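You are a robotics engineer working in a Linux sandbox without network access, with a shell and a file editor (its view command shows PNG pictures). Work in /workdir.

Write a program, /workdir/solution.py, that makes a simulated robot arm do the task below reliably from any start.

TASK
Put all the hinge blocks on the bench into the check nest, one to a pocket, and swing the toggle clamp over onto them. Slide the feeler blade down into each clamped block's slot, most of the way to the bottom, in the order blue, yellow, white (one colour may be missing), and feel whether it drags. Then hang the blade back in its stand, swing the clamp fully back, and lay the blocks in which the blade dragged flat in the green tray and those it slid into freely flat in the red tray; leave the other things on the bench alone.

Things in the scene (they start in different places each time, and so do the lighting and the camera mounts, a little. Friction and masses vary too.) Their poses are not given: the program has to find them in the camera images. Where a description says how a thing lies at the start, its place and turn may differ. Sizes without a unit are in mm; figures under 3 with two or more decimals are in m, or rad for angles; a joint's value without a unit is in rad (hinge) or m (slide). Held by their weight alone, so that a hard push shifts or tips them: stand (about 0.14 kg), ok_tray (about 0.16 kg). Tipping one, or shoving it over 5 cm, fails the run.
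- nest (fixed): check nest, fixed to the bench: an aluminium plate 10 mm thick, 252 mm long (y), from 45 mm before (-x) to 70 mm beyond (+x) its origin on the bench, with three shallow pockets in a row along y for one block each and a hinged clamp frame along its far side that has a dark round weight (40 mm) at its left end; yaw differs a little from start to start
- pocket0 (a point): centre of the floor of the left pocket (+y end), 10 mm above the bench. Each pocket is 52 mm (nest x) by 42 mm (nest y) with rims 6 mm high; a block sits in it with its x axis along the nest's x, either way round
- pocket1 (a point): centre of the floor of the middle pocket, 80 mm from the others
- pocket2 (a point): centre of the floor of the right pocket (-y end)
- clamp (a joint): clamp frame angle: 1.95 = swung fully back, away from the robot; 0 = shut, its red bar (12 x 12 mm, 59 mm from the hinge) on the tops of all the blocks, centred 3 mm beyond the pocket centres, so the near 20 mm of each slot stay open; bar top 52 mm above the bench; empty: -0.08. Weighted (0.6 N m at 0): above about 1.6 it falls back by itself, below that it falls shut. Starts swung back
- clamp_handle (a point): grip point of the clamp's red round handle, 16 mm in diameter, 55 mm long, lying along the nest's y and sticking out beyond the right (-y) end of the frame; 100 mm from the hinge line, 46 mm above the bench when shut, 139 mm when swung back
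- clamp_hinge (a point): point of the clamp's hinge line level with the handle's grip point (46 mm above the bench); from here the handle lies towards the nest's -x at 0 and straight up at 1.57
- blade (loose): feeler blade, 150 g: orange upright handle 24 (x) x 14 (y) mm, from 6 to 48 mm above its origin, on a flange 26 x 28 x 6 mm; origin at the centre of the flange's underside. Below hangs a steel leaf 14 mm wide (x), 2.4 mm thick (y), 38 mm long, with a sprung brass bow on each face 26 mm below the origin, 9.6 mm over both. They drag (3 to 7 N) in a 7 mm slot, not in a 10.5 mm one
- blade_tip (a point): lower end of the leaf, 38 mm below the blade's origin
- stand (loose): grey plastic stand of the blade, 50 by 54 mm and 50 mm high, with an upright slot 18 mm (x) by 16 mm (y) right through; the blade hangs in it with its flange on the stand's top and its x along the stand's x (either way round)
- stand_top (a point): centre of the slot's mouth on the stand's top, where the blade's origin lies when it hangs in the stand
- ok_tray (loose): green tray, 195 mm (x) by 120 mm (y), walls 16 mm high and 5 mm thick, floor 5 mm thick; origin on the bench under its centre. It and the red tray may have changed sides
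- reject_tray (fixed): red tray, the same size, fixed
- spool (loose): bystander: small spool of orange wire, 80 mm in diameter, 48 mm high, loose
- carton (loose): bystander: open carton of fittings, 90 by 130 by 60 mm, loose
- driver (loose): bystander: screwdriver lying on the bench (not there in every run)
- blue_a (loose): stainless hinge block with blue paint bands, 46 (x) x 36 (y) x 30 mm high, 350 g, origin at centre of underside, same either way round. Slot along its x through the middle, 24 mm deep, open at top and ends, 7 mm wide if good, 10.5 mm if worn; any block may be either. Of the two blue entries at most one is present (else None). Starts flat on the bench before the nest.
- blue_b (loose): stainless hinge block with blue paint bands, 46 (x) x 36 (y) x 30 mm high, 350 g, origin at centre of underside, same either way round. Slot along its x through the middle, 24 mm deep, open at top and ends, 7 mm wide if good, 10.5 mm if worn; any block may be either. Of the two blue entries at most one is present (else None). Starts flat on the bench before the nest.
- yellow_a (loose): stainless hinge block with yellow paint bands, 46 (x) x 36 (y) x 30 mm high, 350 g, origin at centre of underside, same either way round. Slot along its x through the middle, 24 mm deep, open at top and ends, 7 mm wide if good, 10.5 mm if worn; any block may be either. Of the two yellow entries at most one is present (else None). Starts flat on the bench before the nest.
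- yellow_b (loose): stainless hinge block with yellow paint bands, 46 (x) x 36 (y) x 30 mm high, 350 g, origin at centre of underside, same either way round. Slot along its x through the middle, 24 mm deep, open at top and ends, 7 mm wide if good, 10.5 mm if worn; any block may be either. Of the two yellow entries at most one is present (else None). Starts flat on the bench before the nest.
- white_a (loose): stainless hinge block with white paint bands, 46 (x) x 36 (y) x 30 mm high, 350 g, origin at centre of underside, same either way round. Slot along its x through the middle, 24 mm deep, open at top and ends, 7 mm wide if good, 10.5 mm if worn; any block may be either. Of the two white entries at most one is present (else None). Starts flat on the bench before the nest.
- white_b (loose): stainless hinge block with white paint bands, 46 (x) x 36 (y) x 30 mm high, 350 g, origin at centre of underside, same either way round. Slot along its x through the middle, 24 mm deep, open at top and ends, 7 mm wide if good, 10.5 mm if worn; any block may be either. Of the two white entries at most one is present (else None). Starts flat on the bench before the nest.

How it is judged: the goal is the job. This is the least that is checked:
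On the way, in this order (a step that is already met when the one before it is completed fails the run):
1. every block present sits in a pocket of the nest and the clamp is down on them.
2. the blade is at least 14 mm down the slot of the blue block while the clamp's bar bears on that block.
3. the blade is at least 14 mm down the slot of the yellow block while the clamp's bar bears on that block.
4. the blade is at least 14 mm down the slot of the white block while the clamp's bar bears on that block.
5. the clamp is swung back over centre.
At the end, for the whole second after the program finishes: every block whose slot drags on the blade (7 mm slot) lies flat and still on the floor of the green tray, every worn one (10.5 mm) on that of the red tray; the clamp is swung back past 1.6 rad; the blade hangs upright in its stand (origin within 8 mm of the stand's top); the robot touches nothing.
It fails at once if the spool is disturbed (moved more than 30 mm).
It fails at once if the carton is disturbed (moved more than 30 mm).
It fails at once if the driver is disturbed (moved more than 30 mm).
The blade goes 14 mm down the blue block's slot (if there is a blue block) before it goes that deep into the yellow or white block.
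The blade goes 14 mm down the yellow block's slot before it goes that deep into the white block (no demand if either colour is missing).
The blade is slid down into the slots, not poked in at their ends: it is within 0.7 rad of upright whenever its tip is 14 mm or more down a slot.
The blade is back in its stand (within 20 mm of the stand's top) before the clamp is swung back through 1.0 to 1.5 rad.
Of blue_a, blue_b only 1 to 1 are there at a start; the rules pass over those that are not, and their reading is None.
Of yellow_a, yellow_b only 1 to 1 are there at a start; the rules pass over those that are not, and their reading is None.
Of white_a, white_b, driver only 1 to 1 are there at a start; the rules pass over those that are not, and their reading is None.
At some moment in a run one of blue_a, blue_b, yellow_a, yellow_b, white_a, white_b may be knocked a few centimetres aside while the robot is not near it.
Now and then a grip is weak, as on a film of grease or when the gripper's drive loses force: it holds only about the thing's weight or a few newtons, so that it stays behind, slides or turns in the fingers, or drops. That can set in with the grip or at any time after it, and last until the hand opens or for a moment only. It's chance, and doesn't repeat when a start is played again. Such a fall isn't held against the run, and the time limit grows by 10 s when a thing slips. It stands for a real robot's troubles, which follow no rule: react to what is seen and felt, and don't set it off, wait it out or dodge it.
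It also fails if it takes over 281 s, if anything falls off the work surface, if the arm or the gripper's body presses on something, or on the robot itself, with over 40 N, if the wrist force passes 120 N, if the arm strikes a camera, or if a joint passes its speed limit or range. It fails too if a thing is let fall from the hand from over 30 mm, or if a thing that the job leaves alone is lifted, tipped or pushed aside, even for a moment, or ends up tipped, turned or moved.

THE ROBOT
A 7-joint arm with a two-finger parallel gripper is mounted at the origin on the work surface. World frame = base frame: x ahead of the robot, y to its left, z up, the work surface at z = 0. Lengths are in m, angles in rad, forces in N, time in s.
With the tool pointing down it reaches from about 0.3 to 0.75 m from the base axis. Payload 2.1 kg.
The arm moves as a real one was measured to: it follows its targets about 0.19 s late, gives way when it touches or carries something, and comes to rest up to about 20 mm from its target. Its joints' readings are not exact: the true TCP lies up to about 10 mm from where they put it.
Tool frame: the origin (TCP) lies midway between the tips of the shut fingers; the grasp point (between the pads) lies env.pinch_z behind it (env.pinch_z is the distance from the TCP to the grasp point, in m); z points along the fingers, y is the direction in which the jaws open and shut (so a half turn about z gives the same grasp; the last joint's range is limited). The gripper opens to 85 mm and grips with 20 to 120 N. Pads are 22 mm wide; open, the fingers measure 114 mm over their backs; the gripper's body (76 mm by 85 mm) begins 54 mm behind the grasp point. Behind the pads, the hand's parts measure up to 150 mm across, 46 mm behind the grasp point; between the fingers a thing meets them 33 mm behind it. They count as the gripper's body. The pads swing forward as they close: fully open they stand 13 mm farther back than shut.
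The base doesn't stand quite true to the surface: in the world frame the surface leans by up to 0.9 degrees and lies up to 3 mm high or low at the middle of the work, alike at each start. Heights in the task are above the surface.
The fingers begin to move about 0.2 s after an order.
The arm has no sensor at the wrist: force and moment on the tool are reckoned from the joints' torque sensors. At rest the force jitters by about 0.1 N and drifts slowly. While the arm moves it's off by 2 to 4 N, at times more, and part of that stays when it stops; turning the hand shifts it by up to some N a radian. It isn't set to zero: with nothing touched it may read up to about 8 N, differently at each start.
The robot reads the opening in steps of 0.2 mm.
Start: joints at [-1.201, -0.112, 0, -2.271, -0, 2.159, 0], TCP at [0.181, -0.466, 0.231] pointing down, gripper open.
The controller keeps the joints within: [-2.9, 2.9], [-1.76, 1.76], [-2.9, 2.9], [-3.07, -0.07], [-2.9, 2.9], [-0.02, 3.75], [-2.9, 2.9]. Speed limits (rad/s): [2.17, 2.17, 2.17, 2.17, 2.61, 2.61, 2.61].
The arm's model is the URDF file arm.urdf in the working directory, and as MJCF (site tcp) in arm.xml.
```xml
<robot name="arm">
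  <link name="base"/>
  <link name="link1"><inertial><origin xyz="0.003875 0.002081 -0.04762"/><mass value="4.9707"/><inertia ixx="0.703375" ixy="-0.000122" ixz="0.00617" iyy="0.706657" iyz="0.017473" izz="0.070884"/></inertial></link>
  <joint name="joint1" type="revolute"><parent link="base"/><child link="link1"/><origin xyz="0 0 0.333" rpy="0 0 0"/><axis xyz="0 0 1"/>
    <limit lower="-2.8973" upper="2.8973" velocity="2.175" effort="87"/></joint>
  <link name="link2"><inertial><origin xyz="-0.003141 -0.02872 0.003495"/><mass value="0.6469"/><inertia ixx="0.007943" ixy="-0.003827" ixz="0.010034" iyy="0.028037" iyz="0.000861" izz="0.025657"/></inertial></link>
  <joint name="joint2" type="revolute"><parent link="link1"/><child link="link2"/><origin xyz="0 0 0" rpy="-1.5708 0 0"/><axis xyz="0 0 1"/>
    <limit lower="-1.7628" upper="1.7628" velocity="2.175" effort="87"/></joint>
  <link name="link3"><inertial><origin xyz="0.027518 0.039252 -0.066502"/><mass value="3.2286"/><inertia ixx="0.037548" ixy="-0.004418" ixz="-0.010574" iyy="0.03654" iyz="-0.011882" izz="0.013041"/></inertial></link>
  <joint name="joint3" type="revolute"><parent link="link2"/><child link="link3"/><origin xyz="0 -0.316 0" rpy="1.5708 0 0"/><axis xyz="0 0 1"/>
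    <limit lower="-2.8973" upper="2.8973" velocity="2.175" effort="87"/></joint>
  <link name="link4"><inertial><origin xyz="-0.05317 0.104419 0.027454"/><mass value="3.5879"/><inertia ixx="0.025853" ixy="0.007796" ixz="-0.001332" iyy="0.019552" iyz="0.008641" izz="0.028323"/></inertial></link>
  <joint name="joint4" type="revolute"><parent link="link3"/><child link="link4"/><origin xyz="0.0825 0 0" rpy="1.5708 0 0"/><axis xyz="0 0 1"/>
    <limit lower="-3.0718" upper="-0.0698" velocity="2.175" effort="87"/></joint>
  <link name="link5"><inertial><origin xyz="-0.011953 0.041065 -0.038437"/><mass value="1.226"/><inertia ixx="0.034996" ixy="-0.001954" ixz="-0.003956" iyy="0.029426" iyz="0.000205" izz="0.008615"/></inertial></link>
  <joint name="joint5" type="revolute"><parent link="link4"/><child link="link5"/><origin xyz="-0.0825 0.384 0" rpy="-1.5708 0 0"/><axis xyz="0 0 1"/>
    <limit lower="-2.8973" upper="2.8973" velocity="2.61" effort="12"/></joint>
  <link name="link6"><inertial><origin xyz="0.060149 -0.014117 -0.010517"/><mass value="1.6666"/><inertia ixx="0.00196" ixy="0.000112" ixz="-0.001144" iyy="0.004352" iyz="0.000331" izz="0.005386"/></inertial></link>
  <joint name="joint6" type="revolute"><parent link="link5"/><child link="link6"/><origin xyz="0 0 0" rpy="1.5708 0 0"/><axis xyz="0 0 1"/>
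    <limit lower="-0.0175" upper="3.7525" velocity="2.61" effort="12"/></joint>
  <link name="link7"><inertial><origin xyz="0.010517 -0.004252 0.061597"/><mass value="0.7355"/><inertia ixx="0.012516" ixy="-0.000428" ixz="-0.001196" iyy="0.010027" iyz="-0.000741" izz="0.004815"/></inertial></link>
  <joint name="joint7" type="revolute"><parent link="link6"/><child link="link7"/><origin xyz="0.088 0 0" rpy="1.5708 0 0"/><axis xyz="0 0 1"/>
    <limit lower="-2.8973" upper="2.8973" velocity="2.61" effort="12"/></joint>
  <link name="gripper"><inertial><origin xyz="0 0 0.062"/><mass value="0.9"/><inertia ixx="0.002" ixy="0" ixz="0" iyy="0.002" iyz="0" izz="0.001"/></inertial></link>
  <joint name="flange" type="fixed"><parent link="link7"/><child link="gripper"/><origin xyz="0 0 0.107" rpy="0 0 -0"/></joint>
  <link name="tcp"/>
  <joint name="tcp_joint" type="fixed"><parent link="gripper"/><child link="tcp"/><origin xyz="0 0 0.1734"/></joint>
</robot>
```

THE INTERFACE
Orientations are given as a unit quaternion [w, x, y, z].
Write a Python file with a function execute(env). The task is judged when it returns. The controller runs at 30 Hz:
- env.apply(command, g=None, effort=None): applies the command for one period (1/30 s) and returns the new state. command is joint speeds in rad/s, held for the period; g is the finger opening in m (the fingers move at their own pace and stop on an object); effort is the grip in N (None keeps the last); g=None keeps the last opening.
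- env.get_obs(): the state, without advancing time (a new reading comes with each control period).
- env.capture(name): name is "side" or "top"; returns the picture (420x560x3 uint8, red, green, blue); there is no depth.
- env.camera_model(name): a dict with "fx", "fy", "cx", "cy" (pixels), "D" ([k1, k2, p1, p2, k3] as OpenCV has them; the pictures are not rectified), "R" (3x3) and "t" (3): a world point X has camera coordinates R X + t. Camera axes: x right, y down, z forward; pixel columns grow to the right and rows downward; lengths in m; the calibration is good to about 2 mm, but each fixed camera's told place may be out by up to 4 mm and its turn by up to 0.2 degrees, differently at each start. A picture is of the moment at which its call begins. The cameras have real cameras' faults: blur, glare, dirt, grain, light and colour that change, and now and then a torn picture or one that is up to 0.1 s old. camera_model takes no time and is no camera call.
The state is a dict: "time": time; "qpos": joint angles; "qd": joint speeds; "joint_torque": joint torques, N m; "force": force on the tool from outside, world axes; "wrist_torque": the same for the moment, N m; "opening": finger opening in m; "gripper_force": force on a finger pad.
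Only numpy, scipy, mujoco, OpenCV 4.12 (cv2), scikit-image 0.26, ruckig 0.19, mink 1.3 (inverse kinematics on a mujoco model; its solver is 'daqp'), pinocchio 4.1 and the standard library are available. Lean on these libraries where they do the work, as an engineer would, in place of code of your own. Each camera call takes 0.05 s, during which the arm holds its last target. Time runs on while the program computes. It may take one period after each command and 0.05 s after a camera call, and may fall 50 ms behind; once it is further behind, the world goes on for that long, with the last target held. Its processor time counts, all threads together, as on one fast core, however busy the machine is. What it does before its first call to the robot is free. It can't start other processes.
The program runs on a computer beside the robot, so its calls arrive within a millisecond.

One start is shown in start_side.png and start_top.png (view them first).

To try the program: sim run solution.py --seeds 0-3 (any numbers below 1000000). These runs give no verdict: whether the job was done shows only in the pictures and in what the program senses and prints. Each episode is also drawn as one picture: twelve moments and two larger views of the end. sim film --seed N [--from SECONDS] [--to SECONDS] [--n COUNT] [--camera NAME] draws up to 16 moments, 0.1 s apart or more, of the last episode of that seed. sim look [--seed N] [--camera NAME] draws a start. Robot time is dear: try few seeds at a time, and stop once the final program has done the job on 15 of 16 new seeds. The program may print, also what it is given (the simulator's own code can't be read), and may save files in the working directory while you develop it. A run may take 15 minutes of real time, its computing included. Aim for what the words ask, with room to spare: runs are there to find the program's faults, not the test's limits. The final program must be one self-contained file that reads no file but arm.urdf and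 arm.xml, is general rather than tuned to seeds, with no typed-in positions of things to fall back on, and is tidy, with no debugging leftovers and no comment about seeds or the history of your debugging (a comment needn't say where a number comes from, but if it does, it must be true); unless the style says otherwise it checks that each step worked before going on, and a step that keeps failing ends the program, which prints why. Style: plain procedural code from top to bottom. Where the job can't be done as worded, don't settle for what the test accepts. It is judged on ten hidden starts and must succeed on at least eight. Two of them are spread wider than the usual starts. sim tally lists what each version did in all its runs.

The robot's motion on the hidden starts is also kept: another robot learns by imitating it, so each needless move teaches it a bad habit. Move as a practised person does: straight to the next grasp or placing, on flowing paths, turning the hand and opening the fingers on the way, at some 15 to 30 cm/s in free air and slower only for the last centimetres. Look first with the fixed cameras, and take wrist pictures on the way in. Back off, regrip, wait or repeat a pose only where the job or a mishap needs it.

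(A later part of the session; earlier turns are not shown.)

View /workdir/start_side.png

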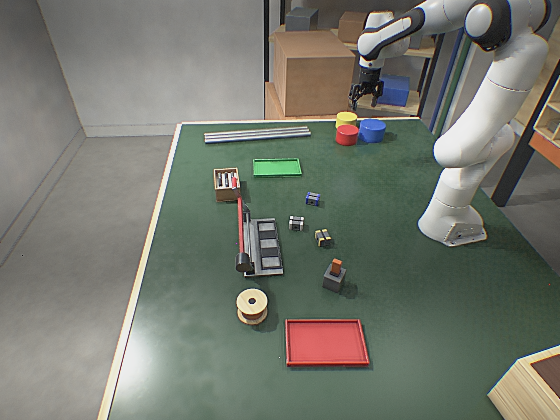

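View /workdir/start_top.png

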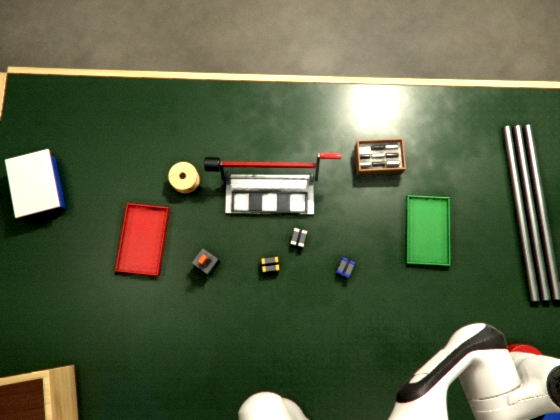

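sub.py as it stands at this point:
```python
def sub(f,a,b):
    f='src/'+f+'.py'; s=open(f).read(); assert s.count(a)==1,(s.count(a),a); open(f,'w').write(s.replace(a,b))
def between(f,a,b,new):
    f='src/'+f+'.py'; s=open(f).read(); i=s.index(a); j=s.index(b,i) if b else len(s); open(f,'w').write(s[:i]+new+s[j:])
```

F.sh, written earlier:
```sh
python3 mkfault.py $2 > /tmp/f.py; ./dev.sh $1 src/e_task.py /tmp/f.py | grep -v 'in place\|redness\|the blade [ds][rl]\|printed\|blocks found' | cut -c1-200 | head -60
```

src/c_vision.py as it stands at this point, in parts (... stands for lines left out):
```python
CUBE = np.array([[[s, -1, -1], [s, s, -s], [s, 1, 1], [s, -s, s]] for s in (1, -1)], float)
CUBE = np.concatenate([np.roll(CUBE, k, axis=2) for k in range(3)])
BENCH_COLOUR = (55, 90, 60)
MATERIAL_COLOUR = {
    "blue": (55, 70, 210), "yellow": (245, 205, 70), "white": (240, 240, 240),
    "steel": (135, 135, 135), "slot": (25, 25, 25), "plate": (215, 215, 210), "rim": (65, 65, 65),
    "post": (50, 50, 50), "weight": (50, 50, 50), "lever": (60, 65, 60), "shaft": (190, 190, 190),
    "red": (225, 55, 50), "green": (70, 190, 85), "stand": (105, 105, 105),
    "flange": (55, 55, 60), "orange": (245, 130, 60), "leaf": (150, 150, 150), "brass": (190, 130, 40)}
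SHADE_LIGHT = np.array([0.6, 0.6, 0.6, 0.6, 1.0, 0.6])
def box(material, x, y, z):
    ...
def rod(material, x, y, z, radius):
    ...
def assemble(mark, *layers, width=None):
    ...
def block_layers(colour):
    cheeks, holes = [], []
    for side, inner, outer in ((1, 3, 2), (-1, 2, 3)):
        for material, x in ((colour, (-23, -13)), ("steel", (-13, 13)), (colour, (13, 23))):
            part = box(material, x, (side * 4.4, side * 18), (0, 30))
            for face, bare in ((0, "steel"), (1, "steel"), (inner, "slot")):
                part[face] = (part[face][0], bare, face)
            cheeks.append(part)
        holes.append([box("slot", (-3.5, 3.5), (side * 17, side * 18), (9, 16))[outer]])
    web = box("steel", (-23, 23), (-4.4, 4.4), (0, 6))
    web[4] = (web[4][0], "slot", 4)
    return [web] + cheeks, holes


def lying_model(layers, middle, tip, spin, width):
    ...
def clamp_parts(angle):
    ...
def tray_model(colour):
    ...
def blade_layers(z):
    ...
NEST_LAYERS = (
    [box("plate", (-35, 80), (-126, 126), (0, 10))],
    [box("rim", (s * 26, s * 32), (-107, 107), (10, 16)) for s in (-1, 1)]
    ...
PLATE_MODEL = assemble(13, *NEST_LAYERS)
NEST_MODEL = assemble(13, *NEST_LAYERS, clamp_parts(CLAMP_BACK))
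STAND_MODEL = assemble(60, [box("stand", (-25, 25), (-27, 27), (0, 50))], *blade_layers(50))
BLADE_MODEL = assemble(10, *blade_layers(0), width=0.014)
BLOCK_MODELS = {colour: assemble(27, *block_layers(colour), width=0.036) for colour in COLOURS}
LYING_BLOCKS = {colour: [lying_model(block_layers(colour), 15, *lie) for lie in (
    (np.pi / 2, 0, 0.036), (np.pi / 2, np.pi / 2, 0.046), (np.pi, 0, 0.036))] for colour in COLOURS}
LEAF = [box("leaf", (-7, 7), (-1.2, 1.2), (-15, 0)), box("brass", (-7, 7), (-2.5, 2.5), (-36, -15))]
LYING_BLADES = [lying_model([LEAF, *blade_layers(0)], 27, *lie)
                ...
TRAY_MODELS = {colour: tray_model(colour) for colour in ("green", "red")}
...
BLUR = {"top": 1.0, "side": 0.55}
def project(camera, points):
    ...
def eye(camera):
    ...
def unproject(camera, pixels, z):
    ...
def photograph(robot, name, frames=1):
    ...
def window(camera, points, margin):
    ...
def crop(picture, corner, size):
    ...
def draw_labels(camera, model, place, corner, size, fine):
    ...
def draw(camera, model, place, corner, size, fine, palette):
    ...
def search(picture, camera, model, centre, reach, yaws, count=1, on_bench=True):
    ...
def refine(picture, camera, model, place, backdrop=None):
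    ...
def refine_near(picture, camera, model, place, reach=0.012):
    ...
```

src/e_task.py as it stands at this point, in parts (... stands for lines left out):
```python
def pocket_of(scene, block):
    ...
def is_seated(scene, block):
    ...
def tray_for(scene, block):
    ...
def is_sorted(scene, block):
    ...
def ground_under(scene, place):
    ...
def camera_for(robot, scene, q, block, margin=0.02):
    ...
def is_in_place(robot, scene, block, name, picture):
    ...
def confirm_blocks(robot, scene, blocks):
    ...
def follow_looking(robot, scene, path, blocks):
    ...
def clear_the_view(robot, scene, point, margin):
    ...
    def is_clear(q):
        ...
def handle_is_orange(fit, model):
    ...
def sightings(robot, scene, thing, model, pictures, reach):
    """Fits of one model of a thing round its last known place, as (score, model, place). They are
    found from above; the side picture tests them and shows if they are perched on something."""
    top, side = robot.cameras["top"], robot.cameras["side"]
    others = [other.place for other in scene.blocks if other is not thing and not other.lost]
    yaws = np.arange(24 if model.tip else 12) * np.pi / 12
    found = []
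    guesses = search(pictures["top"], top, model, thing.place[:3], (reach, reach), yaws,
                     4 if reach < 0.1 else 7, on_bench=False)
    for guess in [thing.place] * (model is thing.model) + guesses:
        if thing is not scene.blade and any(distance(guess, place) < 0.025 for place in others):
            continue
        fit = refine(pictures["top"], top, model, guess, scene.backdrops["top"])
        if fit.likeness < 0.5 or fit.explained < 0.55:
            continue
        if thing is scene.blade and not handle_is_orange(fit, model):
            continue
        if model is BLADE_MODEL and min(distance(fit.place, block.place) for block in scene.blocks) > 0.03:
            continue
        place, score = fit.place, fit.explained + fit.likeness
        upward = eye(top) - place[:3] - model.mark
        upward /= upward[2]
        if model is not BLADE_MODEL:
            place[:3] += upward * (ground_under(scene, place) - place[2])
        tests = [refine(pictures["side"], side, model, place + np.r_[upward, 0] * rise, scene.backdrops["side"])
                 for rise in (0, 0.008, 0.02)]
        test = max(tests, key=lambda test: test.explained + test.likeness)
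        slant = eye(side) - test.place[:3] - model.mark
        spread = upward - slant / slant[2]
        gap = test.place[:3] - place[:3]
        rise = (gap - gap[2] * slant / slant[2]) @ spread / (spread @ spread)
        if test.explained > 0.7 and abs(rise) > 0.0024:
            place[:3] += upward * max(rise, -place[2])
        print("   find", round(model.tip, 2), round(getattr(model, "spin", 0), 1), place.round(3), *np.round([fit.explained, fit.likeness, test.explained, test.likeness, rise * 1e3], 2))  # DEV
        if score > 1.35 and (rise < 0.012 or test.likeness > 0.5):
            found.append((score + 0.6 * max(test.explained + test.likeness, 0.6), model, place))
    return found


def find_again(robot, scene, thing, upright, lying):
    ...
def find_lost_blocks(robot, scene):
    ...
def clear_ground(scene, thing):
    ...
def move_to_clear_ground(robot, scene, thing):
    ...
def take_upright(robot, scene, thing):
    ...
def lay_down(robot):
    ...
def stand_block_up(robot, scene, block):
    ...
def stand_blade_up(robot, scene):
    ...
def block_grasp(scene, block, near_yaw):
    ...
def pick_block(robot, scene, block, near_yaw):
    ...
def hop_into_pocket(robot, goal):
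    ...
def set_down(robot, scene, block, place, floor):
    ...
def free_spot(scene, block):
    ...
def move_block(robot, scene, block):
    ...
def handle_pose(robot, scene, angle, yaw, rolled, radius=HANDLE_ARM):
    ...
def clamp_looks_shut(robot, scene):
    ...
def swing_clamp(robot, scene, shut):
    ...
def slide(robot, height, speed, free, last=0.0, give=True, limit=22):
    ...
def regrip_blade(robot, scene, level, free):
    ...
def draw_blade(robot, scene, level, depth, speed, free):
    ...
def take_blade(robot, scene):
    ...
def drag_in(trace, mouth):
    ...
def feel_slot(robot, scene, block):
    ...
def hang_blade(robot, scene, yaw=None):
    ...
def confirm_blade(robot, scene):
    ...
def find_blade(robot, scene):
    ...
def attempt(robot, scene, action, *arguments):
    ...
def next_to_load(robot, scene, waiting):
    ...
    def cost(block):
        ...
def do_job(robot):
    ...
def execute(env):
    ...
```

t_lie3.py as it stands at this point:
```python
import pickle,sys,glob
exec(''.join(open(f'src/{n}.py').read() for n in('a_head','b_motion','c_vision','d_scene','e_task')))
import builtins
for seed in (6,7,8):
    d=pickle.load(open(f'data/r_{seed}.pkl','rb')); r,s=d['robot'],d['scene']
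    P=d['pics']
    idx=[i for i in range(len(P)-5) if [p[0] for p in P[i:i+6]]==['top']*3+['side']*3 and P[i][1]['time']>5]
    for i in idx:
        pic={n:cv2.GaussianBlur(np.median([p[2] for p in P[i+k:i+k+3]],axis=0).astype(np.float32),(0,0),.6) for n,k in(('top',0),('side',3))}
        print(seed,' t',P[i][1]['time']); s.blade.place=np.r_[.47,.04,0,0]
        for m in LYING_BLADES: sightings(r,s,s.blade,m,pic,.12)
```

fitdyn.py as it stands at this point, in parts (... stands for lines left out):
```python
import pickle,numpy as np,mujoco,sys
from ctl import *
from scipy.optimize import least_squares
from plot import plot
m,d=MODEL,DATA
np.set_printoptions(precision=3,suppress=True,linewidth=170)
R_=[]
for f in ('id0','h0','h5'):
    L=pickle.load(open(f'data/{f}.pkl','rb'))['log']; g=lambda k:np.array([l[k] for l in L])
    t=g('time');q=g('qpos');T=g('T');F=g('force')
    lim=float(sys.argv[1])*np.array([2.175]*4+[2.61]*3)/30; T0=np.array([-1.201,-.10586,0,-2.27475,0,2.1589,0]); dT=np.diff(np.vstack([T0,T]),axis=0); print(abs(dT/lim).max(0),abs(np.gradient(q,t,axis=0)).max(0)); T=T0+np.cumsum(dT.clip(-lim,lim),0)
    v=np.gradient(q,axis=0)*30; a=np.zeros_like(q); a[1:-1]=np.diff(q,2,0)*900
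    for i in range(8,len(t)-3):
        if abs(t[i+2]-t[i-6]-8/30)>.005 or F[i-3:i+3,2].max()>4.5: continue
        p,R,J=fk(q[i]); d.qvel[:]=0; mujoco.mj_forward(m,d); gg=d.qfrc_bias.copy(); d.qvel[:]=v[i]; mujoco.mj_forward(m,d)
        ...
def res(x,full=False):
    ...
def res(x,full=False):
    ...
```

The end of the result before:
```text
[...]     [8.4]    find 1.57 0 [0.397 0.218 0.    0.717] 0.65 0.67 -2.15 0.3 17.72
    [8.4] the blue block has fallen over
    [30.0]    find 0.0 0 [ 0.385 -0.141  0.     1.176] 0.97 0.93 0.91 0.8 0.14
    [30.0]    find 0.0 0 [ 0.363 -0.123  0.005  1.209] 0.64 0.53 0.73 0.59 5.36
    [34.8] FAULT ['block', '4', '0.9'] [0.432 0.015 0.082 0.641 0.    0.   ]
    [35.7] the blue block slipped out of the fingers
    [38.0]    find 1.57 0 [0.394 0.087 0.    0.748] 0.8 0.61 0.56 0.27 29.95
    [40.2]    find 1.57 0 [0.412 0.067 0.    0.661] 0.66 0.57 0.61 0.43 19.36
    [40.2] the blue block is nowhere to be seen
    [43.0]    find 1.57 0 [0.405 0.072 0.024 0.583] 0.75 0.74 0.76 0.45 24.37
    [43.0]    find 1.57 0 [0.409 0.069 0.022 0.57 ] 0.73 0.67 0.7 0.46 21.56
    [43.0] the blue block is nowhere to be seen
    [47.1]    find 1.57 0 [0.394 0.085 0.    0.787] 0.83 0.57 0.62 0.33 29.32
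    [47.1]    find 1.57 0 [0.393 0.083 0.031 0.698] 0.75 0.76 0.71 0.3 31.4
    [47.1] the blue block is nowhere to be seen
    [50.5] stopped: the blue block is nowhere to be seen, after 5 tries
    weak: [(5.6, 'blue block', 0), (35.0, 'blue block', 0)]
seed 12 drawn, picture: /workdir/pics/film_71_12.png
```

```bash
cd /workdir; sim film --seed 12 --from 34.8 --to 38 --n 4 --camera side; sim film --seed 12 --from 36 --to 40.2 --n 4 --camera top; ls -t pics | head -2
```

```text
picture: /workdir/pics/part_5_12.png
picture: /workdir/pics/part_6_12.png
part_6_12.png
part_5_12.png
```

View /workdir/pics/part_5_12.png

View /workdir/pics/part_6_12.png

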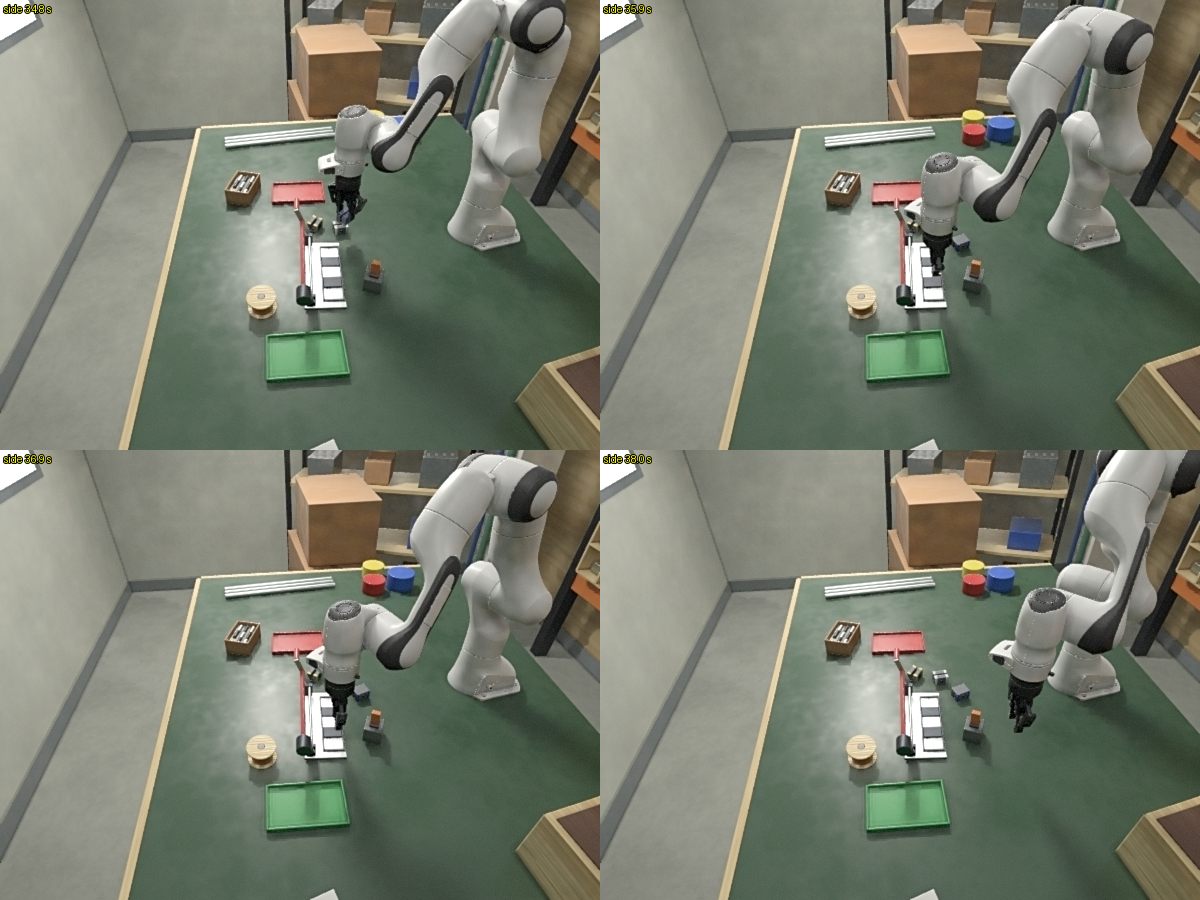

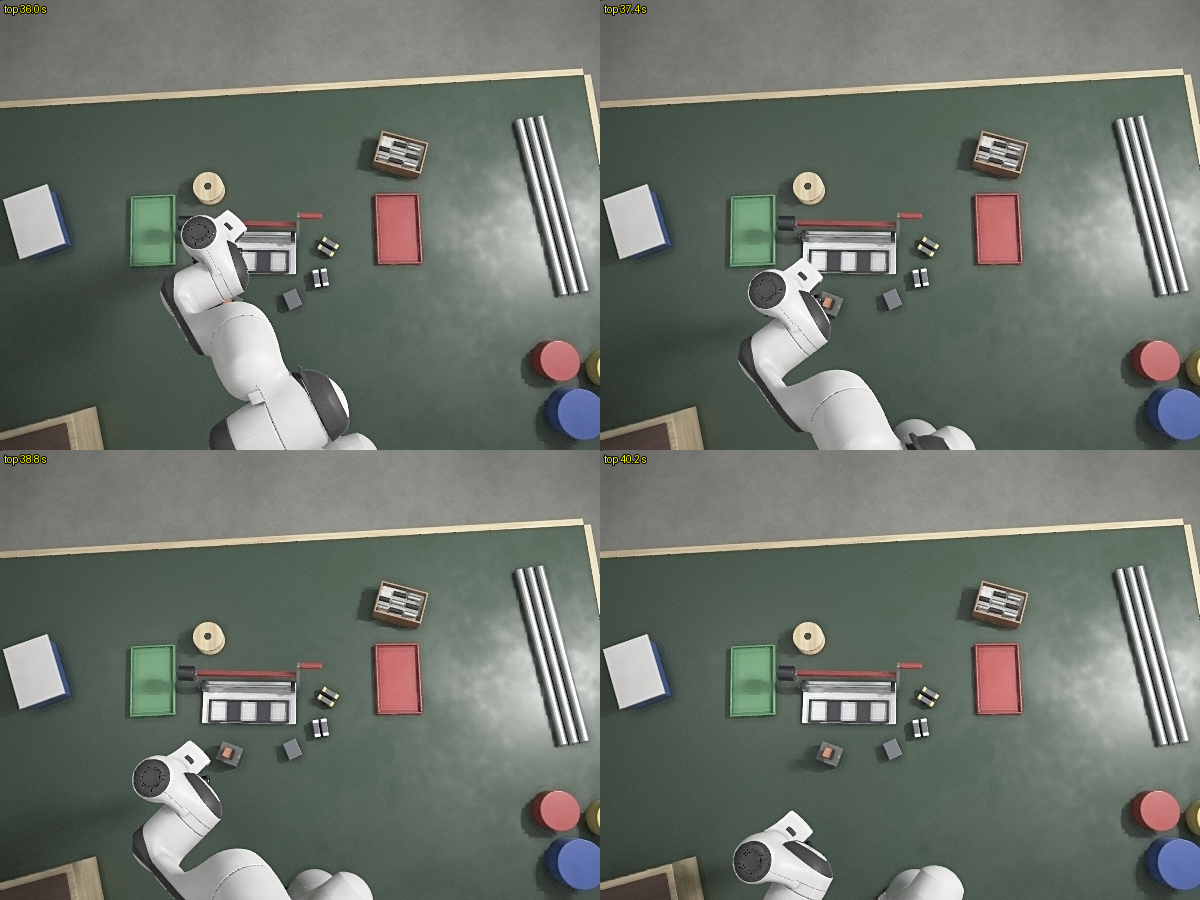

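```bash
cd /workdir; export OMP_NUM_THREADS=1; cp data/r_12.pkl data/up12.pkl; python3 - <<'E'
from sub import *
sub('c_vision','((0, "steel"), (1, "steel"), (inner, "slot"))','((0, "steel"), (1, "steel"), (5, "steel"), (inner, "slot"))')
sub('e_task','''    found = []
    guesses =''','''    found, plain = [], model.tip > 3
    guesses =''')
sub('e_task','7, on_bench=False)','7, on_bench=plain)')
sub('e_task','guess, scene.backdrops["top"])\n        if fit.likeness < 0.5','guess, None if plain else scene.backdrops["top"])\n        if fit.likeness < 0.5')
E
cat > t_up.py <<'E'
import pickle,sys,glob
exec(''.join(open(f'src/{n}.py').read() for n in('a_head','b_motion','c_vision','d_scene','e_task')))
for f,k,c in (('up12',0,[.5,.15]),('stress9',2,[.61,-.08])):
    d=pickle.load(open(f'data/{f}.pkl','rb')); r,s=d['robot'],d['scene']
    P=d['pics']
    idx=[i for i in range(len(P)-5) if [p[0] for p in P[i:i+6]]==['top']*3+['side']*3 and P[i][1]['time']>5]
    for i in idx[-4:]:
        pic={n:cv2.GaussianBlur(np.median([p[2] for p in P[i+k:i+k+3]],axis=0).astype(np.float32),(0,0),.6) for n,k in(('top',0),('side',3))}
        b=s.blocks[k]; print(f,' t',P[i][1]['time']); b.place=np.r_[c,0,0]
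        print([(round(a,2),p.round(3)) for a,m,p in sightings(r,s,b,LYING_BLOCKS[b.colour][2],pic,.23)])
E
python3 t_up.py
```

```text
up12  t 43.025
   find 3.14 0 [0.379 0.032 0.    0.355] 0.99 0.95 0.87 0.89 -0.31
   find 3.14 0 [ 0.481  0.066  0.01  -0.099] 0.99 0.86 -0.43 -0.59 10.23
   find 3.14 0 [ 0.487  0.145  0.01  -0.081] 0.98 0.82 -0.47 -0.69 9.0
   find 3.14 0 [ 0.493  0.223  0.01  -0.058] 0.97 0.77 -1.2 -0.67 8.7
   find 3.14 0 [ 0.626  0.388  0.005 -0.119] 0.87 0.69 -1.8 0.58 -9.46
   find 3.14 0 [ 0.512  0.304  0.    -0.128] 0.87 0.58 -0.17 0.38 -12.66
   find 3.14 0 [ 0.524  0.376  0.005 -0.059] 0.93 0.67 -2.3 -0.26 19.61
[(np.float64(3.0), array([0.379, 0.032, 0.   , 0.355])), (np.float64(2.21), array([ 0.481,  0.066,  0.01 , -0.099])), (np.float64(2.16), array([ 0.487,  0.145,  0.01 , -0.081])), (np.float64(2.11), array([ 0.493,  0.223,  0.01 , -0.058])), (np.float64(1.92), array([ 0.626,  0.388,  0.005, -0.119])), (np.float64(1.81), array([ 0.512,  0.304,  0.   , -0.128]))]
up12  t 44.2
   find 3.14 0 [0.379 0.032 0.    0.358] 0.99 0.95 0.87 0.89 -0.12
   find 3.14 0 [ 0.48   0.066  0.01  -0.101] 0.98 0.86 -0.48 -0.59 10.24
   find 3.14 0 [ 0.487  0.145  0.01  -0.079] 0.98 0.82 -0.44 -0.72 9.63
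   find 3.14 0 [ 0.493  0.223  0.01  -0.055] 0.97 0.77 -1.22 -0.68 8.8
   find 3.14 0 [ 0.626  0.388  0.005 -0.11 ] 0.89 0.7 -1.96 0.56 -9.73
   find 3.14 0 [ 0.513  0.303  0.    -0.116] 0.9 0.55 -0.32 -0.05 -11.56
[(np.float64(3.0), array([0.379, 0.032, 0.   , 0.358])), (np.float64(2.2), array([ 0.48 ,  0.066,  0.01 , -0.101])), (np.float64(2.16), array([ 0.487,  0.145,  0.01 , -0.079])), (np.float64(2.11), array([ 0.493,  0.223,  0.01 , -0.055])), (np.float64(1.95), array([ 0.626,  0.388,  0.005, -0.11 ])), (np.float64(1.81), array([ 0.513,  0.303,  0.   , -0.116]))]
up12  t 47.0583
   find 3.14 0 [0.379 0.032 0.    0.357] 0.99 0.95 0.88 0.89 -0.15
   find 3.14 0 [ 0.481  0.066  0.01  -0.097] 0.98 0.85 -1.74 -0.58 9.66
   find 3.14 0 [ 0.487  0.145  0.01  -0.08 ] 0.98 0.82 -0.58 -0.71 9.07
   find 3.14 0 [ 0.493  0.223  0.01  -0.054] 0.97 0.79 -1.44 -0.68 8.85
   find 3.14 0 [ 0.512  0.303  0.    -0.124] 0.89 0.56 -0.26 0.14 -12.75
   find 3.14 0 [ 0.626  0.387  0.005 -0.116] 0.88 0.7 -1.15 0.21 -11.39
[(np.float64(3.0), array([0.379, 0.032, 0.   , 0.357])), (np.float64(2.2), array([ 0.481,  0.066,  0.01 , -0.097])), (np.float64(2.16), array([ 0.487,  0.145,  0.01 , -0.08 ])), (np.float64(2.12), array([ 0.493,  0.223,  0.01 , -0.054])), (np.float64(1.82), array([ 0.512,  0.303,  0.   , -0.124])), (np.float64(1.93), array([ 0.626,  0.387,  0.005, -0.116]))]
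up12  t 48.1917
   find 3.14 0 [0.379 0.032 0.    0.358] 0.99 0.95 0.87 0.89 -0.25
   find 3.14 0 [ 0.48   0.066  0.01  -0.099] 0.98 0.86 -0.56 -0.59 10.23
   find 3.14 0 [ 0.487  0.145  0.01  -0.079] 0.98 0.82 -0.38 -0.72 9.69
   find 3.14 0 [ 0.493  0.223  0.01  -0.058] 0.97 0.77 -1.2 -0.68 8.8
   find 3.14 0 [ 0.626  0.388  0.005 -0.112] 0.87 0.69 -2.04 0.39 -9.3
   find 3.14 0 [ 0.512  0.304  0.    -0.126] 0.9 0.56 -0.14 0.17 -12.31
[(np.float64(2.99), array([0.379, 0.032, 0.   , 0.358])), (np.float64(2.21), array([ 0.48 ,  0.066,  0.01 , -0.099])), (np.float64(2.16), array([ 0.487,  0.145,  0.01 , -0.079])), (np.float64(2.11), array([ 0.493,  0.223,  0.01 , -0.058])), (np.float64(1.92), array([ 0.626,  0.388,  0.005, -0.112])), (np.float64(1.81), array([ 0.512,  0.304,  0.   , -0.126]))]
stress9  t 22.875
   find 3.14 0 [ 0.605 -0.002  0.01   0.099] 0.94 0.87 0.68 -0.02 30.17
   find 3.14 0 [0.489 0.124 0.003 2.527] 0.93 0.73 0.75 0.59 2.71
   find 3.14 0 [0.589 0.104 0.031 3.108] 0.69 0.52 0.74 0.2 17.18
[(np.float64(2.46), array([0.489, 0.124, 0.003, 2.527]))]
stress9  t 37.2333
   find 3.14 0 [ 0.658 -0.012  0.014  1.581] 0.89 0.67 -0.07 -0.09 -0.75
   find 3.14 0 [ 0.701 -0.284  0.     3.045] 0.69 0.62 0.15 -0.19 16.16
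   find 3.14 0 [ 0.76  -0.292  0.    -0.069] 0.82 0.61 0.46 0.16 20.42
   find 3.14 0 [0.59  0.105 0.033 3.123] 0.55 0.5 0.76 0.25 18.73
   find 3.14 0 [ 0.606 -0.     0.01   0.045] 0.74 0.57 0.83 0.59 0.84
   find 3.14 0 [0.657 0.051 0.014 1.579] 0.78 0.61 -0.94 0.03 24.09
[(np.float64(1.92), array([ 0.658, -0.012,  0.014,  1.581]))]
stress9  t 39.9917
   find 3.14 0 [0.589 0.105 0.033 3.112] 0.64 0.52 0.76 0.23 18.63
   find 3.14 0 [0.657 0.046 0.014 1.712] 0.82 0.59 -1.22 -0.01 24.66
   find 3.14 0 [ 0.486 -0.077  0.     2.453] 0.92 0.62 -0.02 -0.18 22.47
[]
stress9  t 42.15
   find 3.14 0 [ 0.614 -0.077  0.013  0.089] 0.85 0.57 0.79 0.65 3.06
   find 3.14 0 [0.589 0.104 0.032 3.095] 0.68 0.54 0.75 0.25 17.94
   find 3.14 0 [ 0.455 -0.15   0.018  2.596] 0.92 0.68 0.8 -0.26 17.9
   find 3.14 0 [ 0.377 -0.049  0.     2.626] 0.84 0.55 0.08 0.29 17.8
[(np.float64(2.29), array([ 0.614, -0.077,  0.013,  0.089]))]
```

```bash
cd /workdir; export OMP_NUM_THREADS=1; python3 - <<'E'
from sub import *
sub('e_task','''        if score > 1.35 and (rise < 0.012 or test.likeness > 0.5):
''','''        needs_side_view = model.tip and thing is not scene.blade
        if score > 1.35 and (test.explained > 0.7 and test.likeness > 0.6 or not needs_side_view):
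''')
sub('e_task','''if other is not thing and not other.lost]
''','''if other is not thing and not other.lost]
    others.append(scene.stand.place)
''')
E
bash F.sh 12 block:1:0.8,block:4:0.9 | grep -v 'drag\|hung\|blade?'
```

```text
seed 12: ran (149.49 s, 6.28 s of it while the program computed)
  peaks (forces smoothed over 0.04 s; joint_speed as a share of its limit): {'wrist_N': 12.73, 'joint_speed': 0.63}
    [5.6] FAULT ['block', '1', '0.8'] [ 0.452 -0.005  0.082  0.351  0.     0.   ]
    [6.5] the blue block slipped out of the fingers
    [8.6]    find 0.0 0 [0.44  0.075 0.    1.294] 0.69 0.51 0.37 0.39 17.93
    [8.6]    find 1.57 0 [0.418 0.082 0.    1.573] 0.96 0.84 0.9 0.78 -0.98
    [8.6]    find 1.57 0 [0.395 0.22  0.    0.76 ] 0.67 0.74 -1.76 0.32 -2.69
    [8.6]    find 3.14 0 [ 0.487  0.145  0.01  -0.078] 0.99 0.85 -0.32 -0.74 9.73
    [8.6]    find 3.14 0 [ 0.48   0.066  0.01  -0.11 ] 0.99 0.86 -1.61 -0.59 9.55
    [8.6]    find 3.14 0 [ 0.493  0.223  0.01  -0.051] 0.98 0.75 -1.07 -0.7 8.98
    [8.6]    find 3.14 0 [0.419 0.079 0.    0.07 ] 0.73 0.64 0.67 0.64 14.1
    [8.6] the blue block has fallen over
    [30.5]    find 0.0 0 [ 0.386 -0.139  0.     1.173] 0.97 0.93 0.91 0.81 0.06
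    [35.2] FAULT ['block', '4', '0.9'] [0.432 0.016 0.082 0.639 0.    0.   ]
    [36.1] the blue block slipped out of the fingers
    [38.4]    find 1.57 0 [0.397 0.079 0.029 0.672] 0.72 0.6 0.83 0.37 28.91
    [38.4]    find 3.14 0 [ 0.487  0.145  0.01  -0.079] 0.99 0.84 -0.28 -0.74 9.48
    [38.4]    find 3.14 0 [ 0.493  0.223  0.01  -0.048] 0.98 0.8 -1.33 -0.7 9.06
    [38.4]    find 3.14 0 [ 0.48   0.066  0.01  -0.107] 0.98 0.87 -1.55 -0.58 9.44
    [40.8]    find 3.14 0 [ 0.481  0.066  0.01  -0.098] 0.98 0.86 -0.99 -0.59 10.1
    [40.8]    find 3.14 0 [0.378 0.033 0.    0.355] 0.98 0.95 0.86 0.88 -0.11
    [40.8]    find 3.14 0 [ 0.488  0.145  0.01  -0.08 ] 0.98 0.82 -0.55 -0.69 8.95
    [40.8]    find 3.14 0 [ 0.493  0.223  0.01  -0.056] 0.97 0.77 -1.16 -0.67 8.7
    [40.8]    find 3.14 0 [ 0.627  0.387  0.005 -0.127] 0.89 0.7 -1.77 0.52 -10.07
    [40.8]    find 3.14 0 [ 0.512  0.302  0.    -0.13 ] 0.91 0.57 -0.36 -0.06 -12.46
    [40.8]    find 3.14 0 [ 0.525  0.376  0.005 -0.062] 0.92 0.67 -2.33 -0.3 19.17
    [40.8] the blue block has fallen over
    [62.8]    find 0.0 0 [ 0.338 -0.143  0.018  1.139] 0.91 0.59 0.83 0.75 17.67
    [62.8]    find 1.57 0 [ 0.338 -0.142  0.     1.146] 0.96 0.91 0.87 0.79 -0.12
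    [62.8]    find 1.57 0 [ 0.365 -0.184  0.     5.229] 0.68 0.84 0.74 0.03 1.25
    [62.8]    find 3.14 0 [ 0.341 -0.146  0.    -2.117] 0.68 0.57 0.66 0.78 21.03
    [62.8]    find 3.14 0 [ 0.339 -0.144  0.     2.739] 0.8 0.64 0.64 0.72 17.92
    [62.8]    find 3.14 0 [ 0.244 -0.164  0.     2.513] 0.68 0.57 0.18 0.19 3.14
    [62.8]    find 3.14 0 [ 0.421 -0.102  0.014 -0.052] 0.8 0.51 0.81 0.11 13.84
    [62.8] the blue block has fallen over
    [84.4]    find 0.0 0 [ 0.336 -0.148  0.     1.152] 0.97 0.93 0.9 0.8 -0.27
    [90.9]    set down blue block -0.4 0.4
    [95.6]    set down white block -0.6 0.5
    [101.2]    set down yellow block -0.3 0.6
    [106.4]    clamp 0.1009 [-0.3  1.  -0.2  2.7  0.4  1.8]
    [127.2]    clamp 0.1001 [ 0.1 -1.3 -0.5 -1.9 -0.9  1.4]
    [132.9]    set down white block 0.1 0.7
    [137.9]    set down blue block 0.4 -0.7
    [142.2] the grip on the yellow block was weak
    [146.5]    set down yellow block -0.1 0.2
    [147.9] done
    weak: [(5.8, 'blue block', 0), (22.1, 'blue block', 27), (35.5, 'blue block', 0), (141.0, 'yellow block', 36)]
seed 12 drawn, picture: /workdir/pics/film_72_12.png
```

```bash
cd /workdir; cat > build.sh <<'E'
cat src/a_head.py src/b_motion.py src/c_vision.py src/d_scene.py src/e_task.py | grep -v '# DEV$' > solution.py
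E
bash build.sh; python3 -m pyflakes solution.py 2>&1 | head; wc -l solution.py; awk 'length>110{print NR": "length}' solution.py; python3 - <<'E'
import ast,re,collections
s=open('solution.py').read(); t=ast.parse(s)
names=[n.name for n in t.body if isinstance(n,ast.FunctionDef)]+[x.id for n in t.body if isinstance(n,ast.Assign) for g in n.targets for x in ast.walk(g) if isinstance(x,ast.Name)]
print([n for n in names if len(re.findall(r'\b'+n+r'\b',s))<2])
for f in t.body:
    if isinstance(f,ast.FunctionDef):
        st={x.id for x in ast.walk(f) if isinstance(x,ast.Name) and isinstance(x.ctx,ast.Store)}|{a.arg for a in f.args.args}
        ld={x.id for x in ast.walk(f) if isinstance(x,ast.Name) and isinstance(x.ctx,ast.Load)}
        if st-ld-{'_'}: print(f.name,st-ld-{'_'})
E
sed -n '/looking again/,/- clamp$/p' solution.py
```

```text
1600 solution.py
273: 113
598: 115
681: 114
686: 112
700: 114
734: 115
889: 113
1016: 113
1020: 112
1058: 112
1081: 119
1225: 114
1234: 111
1260: 113
1307: 122
1441: 116
1477: 116
1493: 118
1509: 112
['execute']
confirm_blade {'blue'}
# ---------------------------------------------------------------------------------- looking again

def pocket_of(scene, block):
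    nest = scene.nest.place
    return np.r_[to_bench(nest, [0, POCKET_Y[block.colour], POCKET_FLOOR]), nest[3]]


def is_seated(scene, block):
    pocket = pocket_of(scene, block)
    askew = abs(nearest_yaw(block.place[3] - pocket[3], 0))
    inside = np.all(np.abs(to_local(pocket, block.place[:3])) < [0.005, 0.005, 0.002])
    return inside and askew < 0.15 and not block.model.tip and not block.proud


def tray_for(scene, block):
    return scene.trays["green" if block.drags else "red"]


def is_sorted(scene, block):
    local = to_local(tray_for(scene, block).place, to_bench(block.place, block.model.quads))
    return np.all(np.abs(local) < [0.0935, 0.056, TRAY_FLOOR + BLOCK_HEIGHT + 0.002]) and not block.model.tip


def ground_under(scene, place):
    """Height of the surface on which a block at this place would lie."""
    x, y, _ = to_local(scene.nest.place, place[:3])
    if abs(x) < 0.004 and min(abs(y - middle) for middle in POCKET_Y.values()) < 0.004:
        return POCKET_FLOOR
    if -0.04 < x < 0.08 and abs(y) < 0.13:
        return RIM_TOP - 0.002
    for tray in scene.trays.values():
        if np.all(np.abs(to_local(tray.place, place[:3])[:2]) < [0.0975, 0.06]):
            return TRAY_FLOOR
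    return 0.0


def camera_for(robot, scene, q, block, margin=0.02):
    """A camera that has a free view of the block with the arm at q, or None."""
    point = block.place[:3] + block.model.mark
    for name, camera in robot.cameras.items():
        handle = scene.stand.place[:3] + [0, 0, 0.07] - point
        ray = (eye(camera) - point) / np.linalg.norm(eye(camera) - point)
        behind_stand = handle @ ray > 0 and np.linalg.norm(np.cross(handle, ray)) < 0.04
        if in_view(camera, q, point, margin) and not behind_stand:
            return name
    return None


def is_in_place(robot, scene, block, name, picture):
    """Whether the picture shows the block where it is thought to be."""
    fit = refine(picture, robot.cameras[name], block.model, block.place, scene.backdrops[name])
    return (fit.likeness > 0.35 and fit.explained + fit.likeness > 1.15
            and distance(fit.place, block.place) < 0.0045 and abs(fit.place[3] - block.place[3]) < 0.2)


def confirm_blocks(robot, scene, blocks):
    """Look at those blocks that are in view; any that is not in its place is marked lost. Returns the
    number of pictures taken."""
    pictures, taken = {}, 0
    for block in blocks:
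        name = camera_for(robot, scene, robot.obs["qpos"], block)
        for retake in (False, True) if name else ():
            if retake or name not in pictures:
                pictures[name], taken = photograph(robot, name), taken + 1
            block.lost = not is_in_place(robot, scene, block, name, pictures[name])
            if not block.lost:
                break
    return taken


def follow_looking(robot, scene, path, blocks):
    """Follow a path, and look at some blocks near its end before the arm hides them. Stops and
    returns False if one of them has moved."""
    q, look_at, most = robot.plan[-1], 0, 0
    for k in range(len(path) - 10, 3, -4):
        if most == len(blocks):
            break
        q = inverse(path[k - 4], q)
        seen = sum(camera_for(robot, scene, q, block, 0.025) is not None for block in blocks)
        if seen > most:
            look_at, most = k, seen
    follow(robot, path[:look_at])
    taken = confirm_blocks(robot, scene, blocks) if most else 0
    if any(block.lost for block in blocks):
        halt(robot)
        return False
    missed = round(1.3 * taken)
    for pose in path[look_at:look_at + missed]:
        plan_ahead(robot, pose)
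    follow(robot, path[look_at + missed:])
    return True


def clear_the_view(robot, scene, point, margin):
    """Move the hand the shortest way that lets both cameras see round a point."""
    def is_clear(q):
        return in_view(robot.cameras["top"], q, point, margin) and in_view(robot.cameras["side"], q, point, 0.04)

    if is_clear(robot.plan[-1]):
        return
    spots = [np.r_[radius * np.cos(a), radius * np.sin(a), 0.14, np.clip(robot.pose[3], a - 2.3, a + 2.3), 0, 0]
             for radius in (0.33, 0.42) for a in np.linspace(-1.2, 1.2, 17)]
    spots.sort(key=lambda spot: distance(spot, robot.pose))
    spot = next((spot for spot in spots if is_clear(inverse(spot, robot.plan[-1]))), spots[-1])
    follow(robot, route(robot, scene, spot, floor=BYSTANDER_TOP + 0.02))
    hold(robot, 0.15)


def handle_is_orange(fit, model):
    red, green, blue = fit.colours[5 + 6 * model.materials.index("orange")]
    return red - blue > 40 and green - blue > 0.15 * (red - blue)


def sightings(robot, scene, thing, model, pictures, reach):
    """Fits of one model of a thing round its last known place, as (score, model, place). They are
    found from above; the side picture tests them and shows if they are perched on something."""
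    top, side = robot.cameras["top"], robot.cameras["side"]
    others = [other.place for other in scene.blocks if other is not thing and not other.lost]
    others.append(scene.stand.place)
    yaws = np.arange(24 if model.tip else 12) * np.pi / 12
    found, plain = [], model.tip > 3
    guesses = search(pictures["top"], top, model, thing.place[:3], (reach, reach), yaws,
                     4 if reach < 0.1 else 7, on_bench=plain)
    for guess in [thing.place] * (model is thing.model) + guesses:
        if thing is not scene.blade and any(distance(guess, place) < 0.025 for place in others):
            continue
        fit = refine(pictures["top"], top, model, guess, None if plain else scene.backdrops["top"])
        if fit.likeness < 0.5 or fit.explained < 0.55:
            continue
        if thing is scene.blade and not handle_is_orange(fit, model):
            continue
        if model is BLADE_MODEL and min(distance(fit.place, block.place) for block in scene.blocks) > 0.03:
            continue
        place, score = fit.place, fit.explained + fit.likeness
        upward = eye(top) - place[:3] - model.mark
        upward /= upward[2]
        if model is not BLADE_MODEL:
            place[:3] += upward * (ground_under(scene, place) - place[2])
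        tests = [refine(pictures["side"], side, model, place + np.r_[upward, 0] * rise, scene.backdrops["side"])
                 for rise in (0, 0.008, 0.02)]
        test = max(tests, key=lambda test: test.explained + test.likeness)
        slant = eye(side) - test.place[:3] - model.mark
        spread = upward - slant / slant[2]
        gap = test.place[:3] - place[:3]
        rise = (gap - gap[2] * slant / slant[2]) @ spread / (spread @ spread)
        if test.explained > 0.7 and abs(rise) > 0.0024:
            place[:3] += upward * max(rise, -place[2])
        needs_side_view = model.tip and thing is not scene.blade
        if score > 1.35 and (test.explained > 0.7 and test.likeness > 0.6 or not needs_side_view):
            found.append((score + 0.6 * max(test.explained + test.likeness, 0.6), model, place))
    return found


def find_again(robot, scene, thing, upright, lying):
    """Find a thing that is not where it was thought to be, upright or in one of its lying poses."""
    hold(robot, 0.2)
    for margin in (0.05, 0.2):
        clear_the_view(robot, scene, thing.place[:3], margin)
        pictures = {name: photograph(robot, name, 3) for name in robot.cameras}
        found = sightings(robot, scene, thing, upright, pictures, margin + 0.03) if upright else []
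        if thing is scene.blade or not any(score > 2.72 for score, _, _ in found):
            found += [one for model in lying for one in sightings(robot, scene, thing, model, pictures, margin + 0.03)]
        if found:
            _, thing.model, place = max(found, key=lambda one: one[0])
            put_at(thing, place)
            thing.lost = False
            return
    raise RuntimeError(f"the {thing.name} is nowhere to be seen")


def find_lost_blocks(robot, scene):
    for block in scene.blocks:
        if block.lost and block is not robot.held:
            find_again(robot, scene, block, BLOCK_MODELS[block.colour], LYING_BLOCKS[block.colour])


# ---------------------------------------------------------------------------------- fallen things

def clear_ground(scene, thing):
    """A place on the bench, its x across the arm, where the hand can lean both ways over a thing."""
    points = [hand_points(0.07, None, pitch) for pitch in (-np.pi / 4, 0, np.pi / 4)]
    points = np.vstack(points + [thing.model.quads.reshape(-1, 3) * [s, 1, 1] for s in (-1, 1)])
    spots = [np.r_[radius * np.cos(a), radius * np.sin(a), 0, a + np.pi / 2]
             for radius in (0.44, 0.40, 0.36) for a in np.linspace(-0.5, 0.5, 11)]
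    around = obstacles(scene, thing)
    return max(spots, key=lambda spot: min(room_for(to_bench(spot, points), around), 0.025)
               - 0.02 * distance(spot, thing.place))


def move_to_clear_ground(robot, scene, thing):
    print(f"the {thing.name} has fallen over")
    spot = clear_ground(scene, thing)
    robot.opening = opening = thing.model.width + 0.03
    yaw = nearest_yaw(thing.place[3], bearing(thing.place))
    follow(robot, route(robot, scene, np.r_[thing.place[:3] + 0.012 * UP, yaw], BYSTANDER_TOP + 0.015))
    close_on(robot, thing, GRIP_FORCE)
    turned = nearest_yaw(spot[3], yaw)
    follow(robot, route(robot, scene, np.r_[spot[:2], 0.035, turned], BYSTANDER_TOP + 0.04, CREEP))
    lower_to_touch(robot, 0.005, 3.5)
    put_at(thing, np.r_[held_place(robot, 0)[:3], thing.place[3] + turned - yaw])
    let_go(robot, opening)


def take_upright(robot, scene, thing):
    """Grasp a lying thing with the hand leaning towards its top, then lean the hand the other way,
    which turns the thing upright (an upturned block, onto its end)."""
    upturned = thing.model.tip > 3
    lean = min(thing.model.tip / 2, np.pi / 4)
    yaw = bearing(thing.place) + (thing.place[3] - bearing(thing.place)) % (2 * np.pi) - np.pi
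    robot.opening = thing.model.width + 0.03
    if abs(yaw - robot.pose[3]) > 1 or distance(thing.place, robot.pose) > 0.01:
        follow(robot, route(robot, scene, np.r_[thing.place[:2], 0.07, yaw]))
    follow(robot, route(robot, scene, np.r_[thing.place[:2], min(thing.model.height, 0.018), yaw, -lean]))
    close_on(robot, thing, GRIP_FORCE)

    model = thing.model
    swing = np.pi / 2 if upturned else model.tip
    axis = np.array([np.sin(model.tip), 0, np.cos(model.tip)])
    origin = to_local(robot.pose[:4], to_bench(thing.place, model.height * UP - model.middle * axis))
    origin = Rotation.from_euler("y", swing).apply(origin)
    thing.shift, thing.hang = -origin[0], 0.023 if upturned else -origin[2]
    lift(robot, 0.04 + thing.below)
    follow(robot, route(robot, scene, np.r_[robot.pose[:4], swing - lean]))


def lay_down(robot):
    """Put down a held thing whose pose is no longer known, to be found afresh."""
    thing = robot.held
    lower_to_touch(robot, 0.009, 3.5)
    put_at(thing, np.r_[robot.pose[:2], 0, robot.pose[3]])
    thing.lost = True
    let_go(robot, thing.model.width + 0.03)
    lift(robot, 0.06)


def stand_block_up(robot, scene, block):
    move_to_clear_ground(robot, scene, block)
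    take_upright(robot, scene, block)
    lift(robot, block.hang + 0.012 - robot.pose[2])
    lay_down(robot)


def stand_blade_up(robot, scene):
    """Hang a fallen blade in its stand. The hand leans away from the robot, clear of the wrist's
    singular pose."""
    move_to_clear_ground(robot, scene, scene.blade)
    find_again(robot, scene, scene.blade, None, LYING_BLADES)
    take_upright(robot, scene, scene.blade)
    stand = scene.stand.place
    hang_blade(robot, scene, nearest_yaw(stand[3] + scene.blade.model.spin, bearing(stand)))
    lift(robot, 0.06)


# ---------------------------------------------------------------------------------- blocks

def block_grasp(scene, block, near_yaw):
    """A grasp across the block's slot that keeps clear of its neighbours: pose, opening and gap."""
    around, options = obstacles(scene, block), []
    for shift in (0.0, 0.005, -0.005, 0.01, -0.01):
        pose = np.r_[to_bench(block.place, [shift, 0, BLOCK_GRIP]), nearest_yaw(block.place[3], near_yaw)]
        for opening in (BLOCK_OPENING, 0.050, 0.044):
            options.append((pose, opening, room_for(to_bench(pose, hand_points(opening)), around)))
            if options[-1][2] > 0.006:
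                return options[-1]
    return max(options, key=lambda option: option[2])


def pick_block(robot, scene, block, near_yaw):
    """Grasp a block, with a last look at it on the way in. On the first way in the hand pauses above
    the block for the cameras to be corrected. Returns False if the block has moved."""
    pose, robot.opening, _ = block_grasp(scene, block, near_yaw)
    floor = 0.0 if block.drags is None else BYSTANDER_TOP + 0.015
    if not robot.cap_sightings:
        follow(robot, route(robot, scene, pose + [0, 0, 0.08, 0], floor))
        hold(robot, 0.13)
        sight_cap(robot, scene)
        confirm_blocks(robot, scene, [block])
        if block.lost:
            return False
        pose, robot.opening, _ = block_grasp(scene, block, near_yaw)
        follow(robot, route(robot, scene, pose))
    elif not follow_looking(robot, scene, route(robot, scene, pose, floor), [block]):
        return False
    close_on(robot, block, GRIP_FORCE, lambda: sight_cap(robot, scene))
    return True


def hop_into_pocket(robot, goal):
    """Try a block that has come down on the pocket's rim a little to each side, until it goes in."""
    for x, y in ((1, 1), (1, -1), (-1, -1), (-1, 1), (0, 0)):
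        lift(robot, 0.004)
        above = np.r_[to_bench(goal, [0.0026 * x, 0.0026 * y, 0.011]), robot.pose[3:]]
        follow(robot, np.linspace(robot.pose, above, 9)[1:])
        hold(robot, 0.2)
        lower_to_touch(robot, goal[2] - 0.012)
        if robot.pose[2] - goal[2] < PROUD:
            return


def set_down(robot, scene, block, place, floor):
    """Carry the held block to a place, lower it until it touches and let go. A grip that weakens
    during the lift puts the block back. Returns False if a block near that place has moved."""
    goal = np.r_[to_bench(place, [block.shift, 0, block.hang]), place[3]]
    source = np.r_[robot.pose[:2], block.place[2] + block.hang, robot.pose[3]]
    path = route(robot, scene, goal + [0, 0, 0.009, 0], floor, CREEP)
    lifting = sum(distance(pose, source) < 0.004 for pose in path) if distance(source, block.place) < 0.015 else 0
    for pose in path[:lifting]:
        step(robot, pose)
        if robot.weak and robot.velocity[2] >= 0:
            halt(robot)
            follow(robot, route(robot, scene, source + [0, 0, 0.012, 0], creep=CREEP))
            lower_to_touch(robot, source[2] - 0.002)
            let_go(robot, BLOCK_OPENING)
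            raise RuntimeError(f"the grip on the {block.name} was weak")
    neighbours = [other for other in scene.blocks if other is not block and distance(other.place, place) < 0.1]
    if not follow_looking(robot, scene, path[lifting:], neighbours):
        return False

    lower_to_touch(robot, goal[2] - 0.012)
    into_pocket = place[2] == POCKET_FLOOR
    if into_pocket and PROUD < robot.pose[2] - goal[2] < 0.012 and not robot.weak:
        hop_into_pocket(robot, goal)
    high = robot.pose[2] - goal[2]
    if high > 0.018:
        for other in neighbours:
            other.lost = True
        raise RuntimeError(f"the {block.name} came down on something")
    put_at(block, held_place(robot, place[2]))
    block.lost = abs(high) > 0.003 or place[2] == 0
    block.proud = into_pocket and high > PROUD and not robot.weak
    let_go(robot, BLOCK_OPENING, (lambda: sight_cap(robot, scene)) if into_pocket else None)
    return True


def free_spot(scene, block):
    """A place in the block's tray with room for it and the fingers: in a row from the end nearer the
    robot, or wherever there is room if a block has been knocked out of the row."""
    tray = tray_for(scene, block)
    frame = np.r_[tray.place[:3], nearest_yaw(tray.place[3], 0)]
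    around = [obstacle for obstacle in obstacles(scene, block) if obstacle[0] is not tray.place]
    outline = [(x, y, -BLOCK_GRIP) for x in np.linspace(-0.023, 0.023, 5) for y in np.linspace(-0.018, 0.018, 5)]
    points = np.vstack([hand_points(BLOCK_OPENING), outline]) + BLOCK_GRIP * UP
    row = [(x, 0, 0) for x in (-0.058, 0, 0.058)]
    anywhere = [(x, y, yaw) for y in (0, 0.015, -0.015, 0.028, -0.028) for yaw in (0, np.pi / 2)
                for x in np.linspace(-0.064, 0.064, 17)]
    for x, y, yaw in row + anywhere:
        spot = np.r_[to_bench(frame, [x, y, TRAY_FLOOR]), frame[3] + yaw]
        if room_for(to_bench(spot, points), around) > 0.005:
            return spot
    raise RuntimeError(f"there is no room in the {tray.name}")


def move_block(robot, scene, block):
    """Bring a block to its pocket or, once it has been felt, to its tray. One taken off a rim may be
    askew in the fingers, so it is first laid on the bench."""
    to_tray = block.drags is not None
    for _ in range(TRIES):
        find_lost_blocks(robot, scene)
        if not robot.held and (is_sorted if to_tray else is_seated)(scene, block):
            return
        if block.model.tip:
            stand_block_up(robot, scene, block)
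        elif robot.held or pick_block(robot, scene, block, scene.nest.place[3]):
            if to_tray:
                place = free_spot(scene, block)
            elif block.proud or block.place[2] > POCKET_FLOOR + 0.002:
                place = np.r_[clear_ground(scene, block)[:3], scene.nest.place[3]]
            else:
                place = pocket_of(scene, block)
            place[3] = nearest_yaw(place[3], 0.3 * robot.pose[3] + 0.7 * scene.nest.place[3])
            set_down(robot, scene, block, place, BYSTANDER_TOP + 0.012 + block.hang if to_tray else 0.0)
    raise RuntimeError(f"the {block.name} does not stay where it is put")


# ---------------------------------------------------------------------------------- clamp
```

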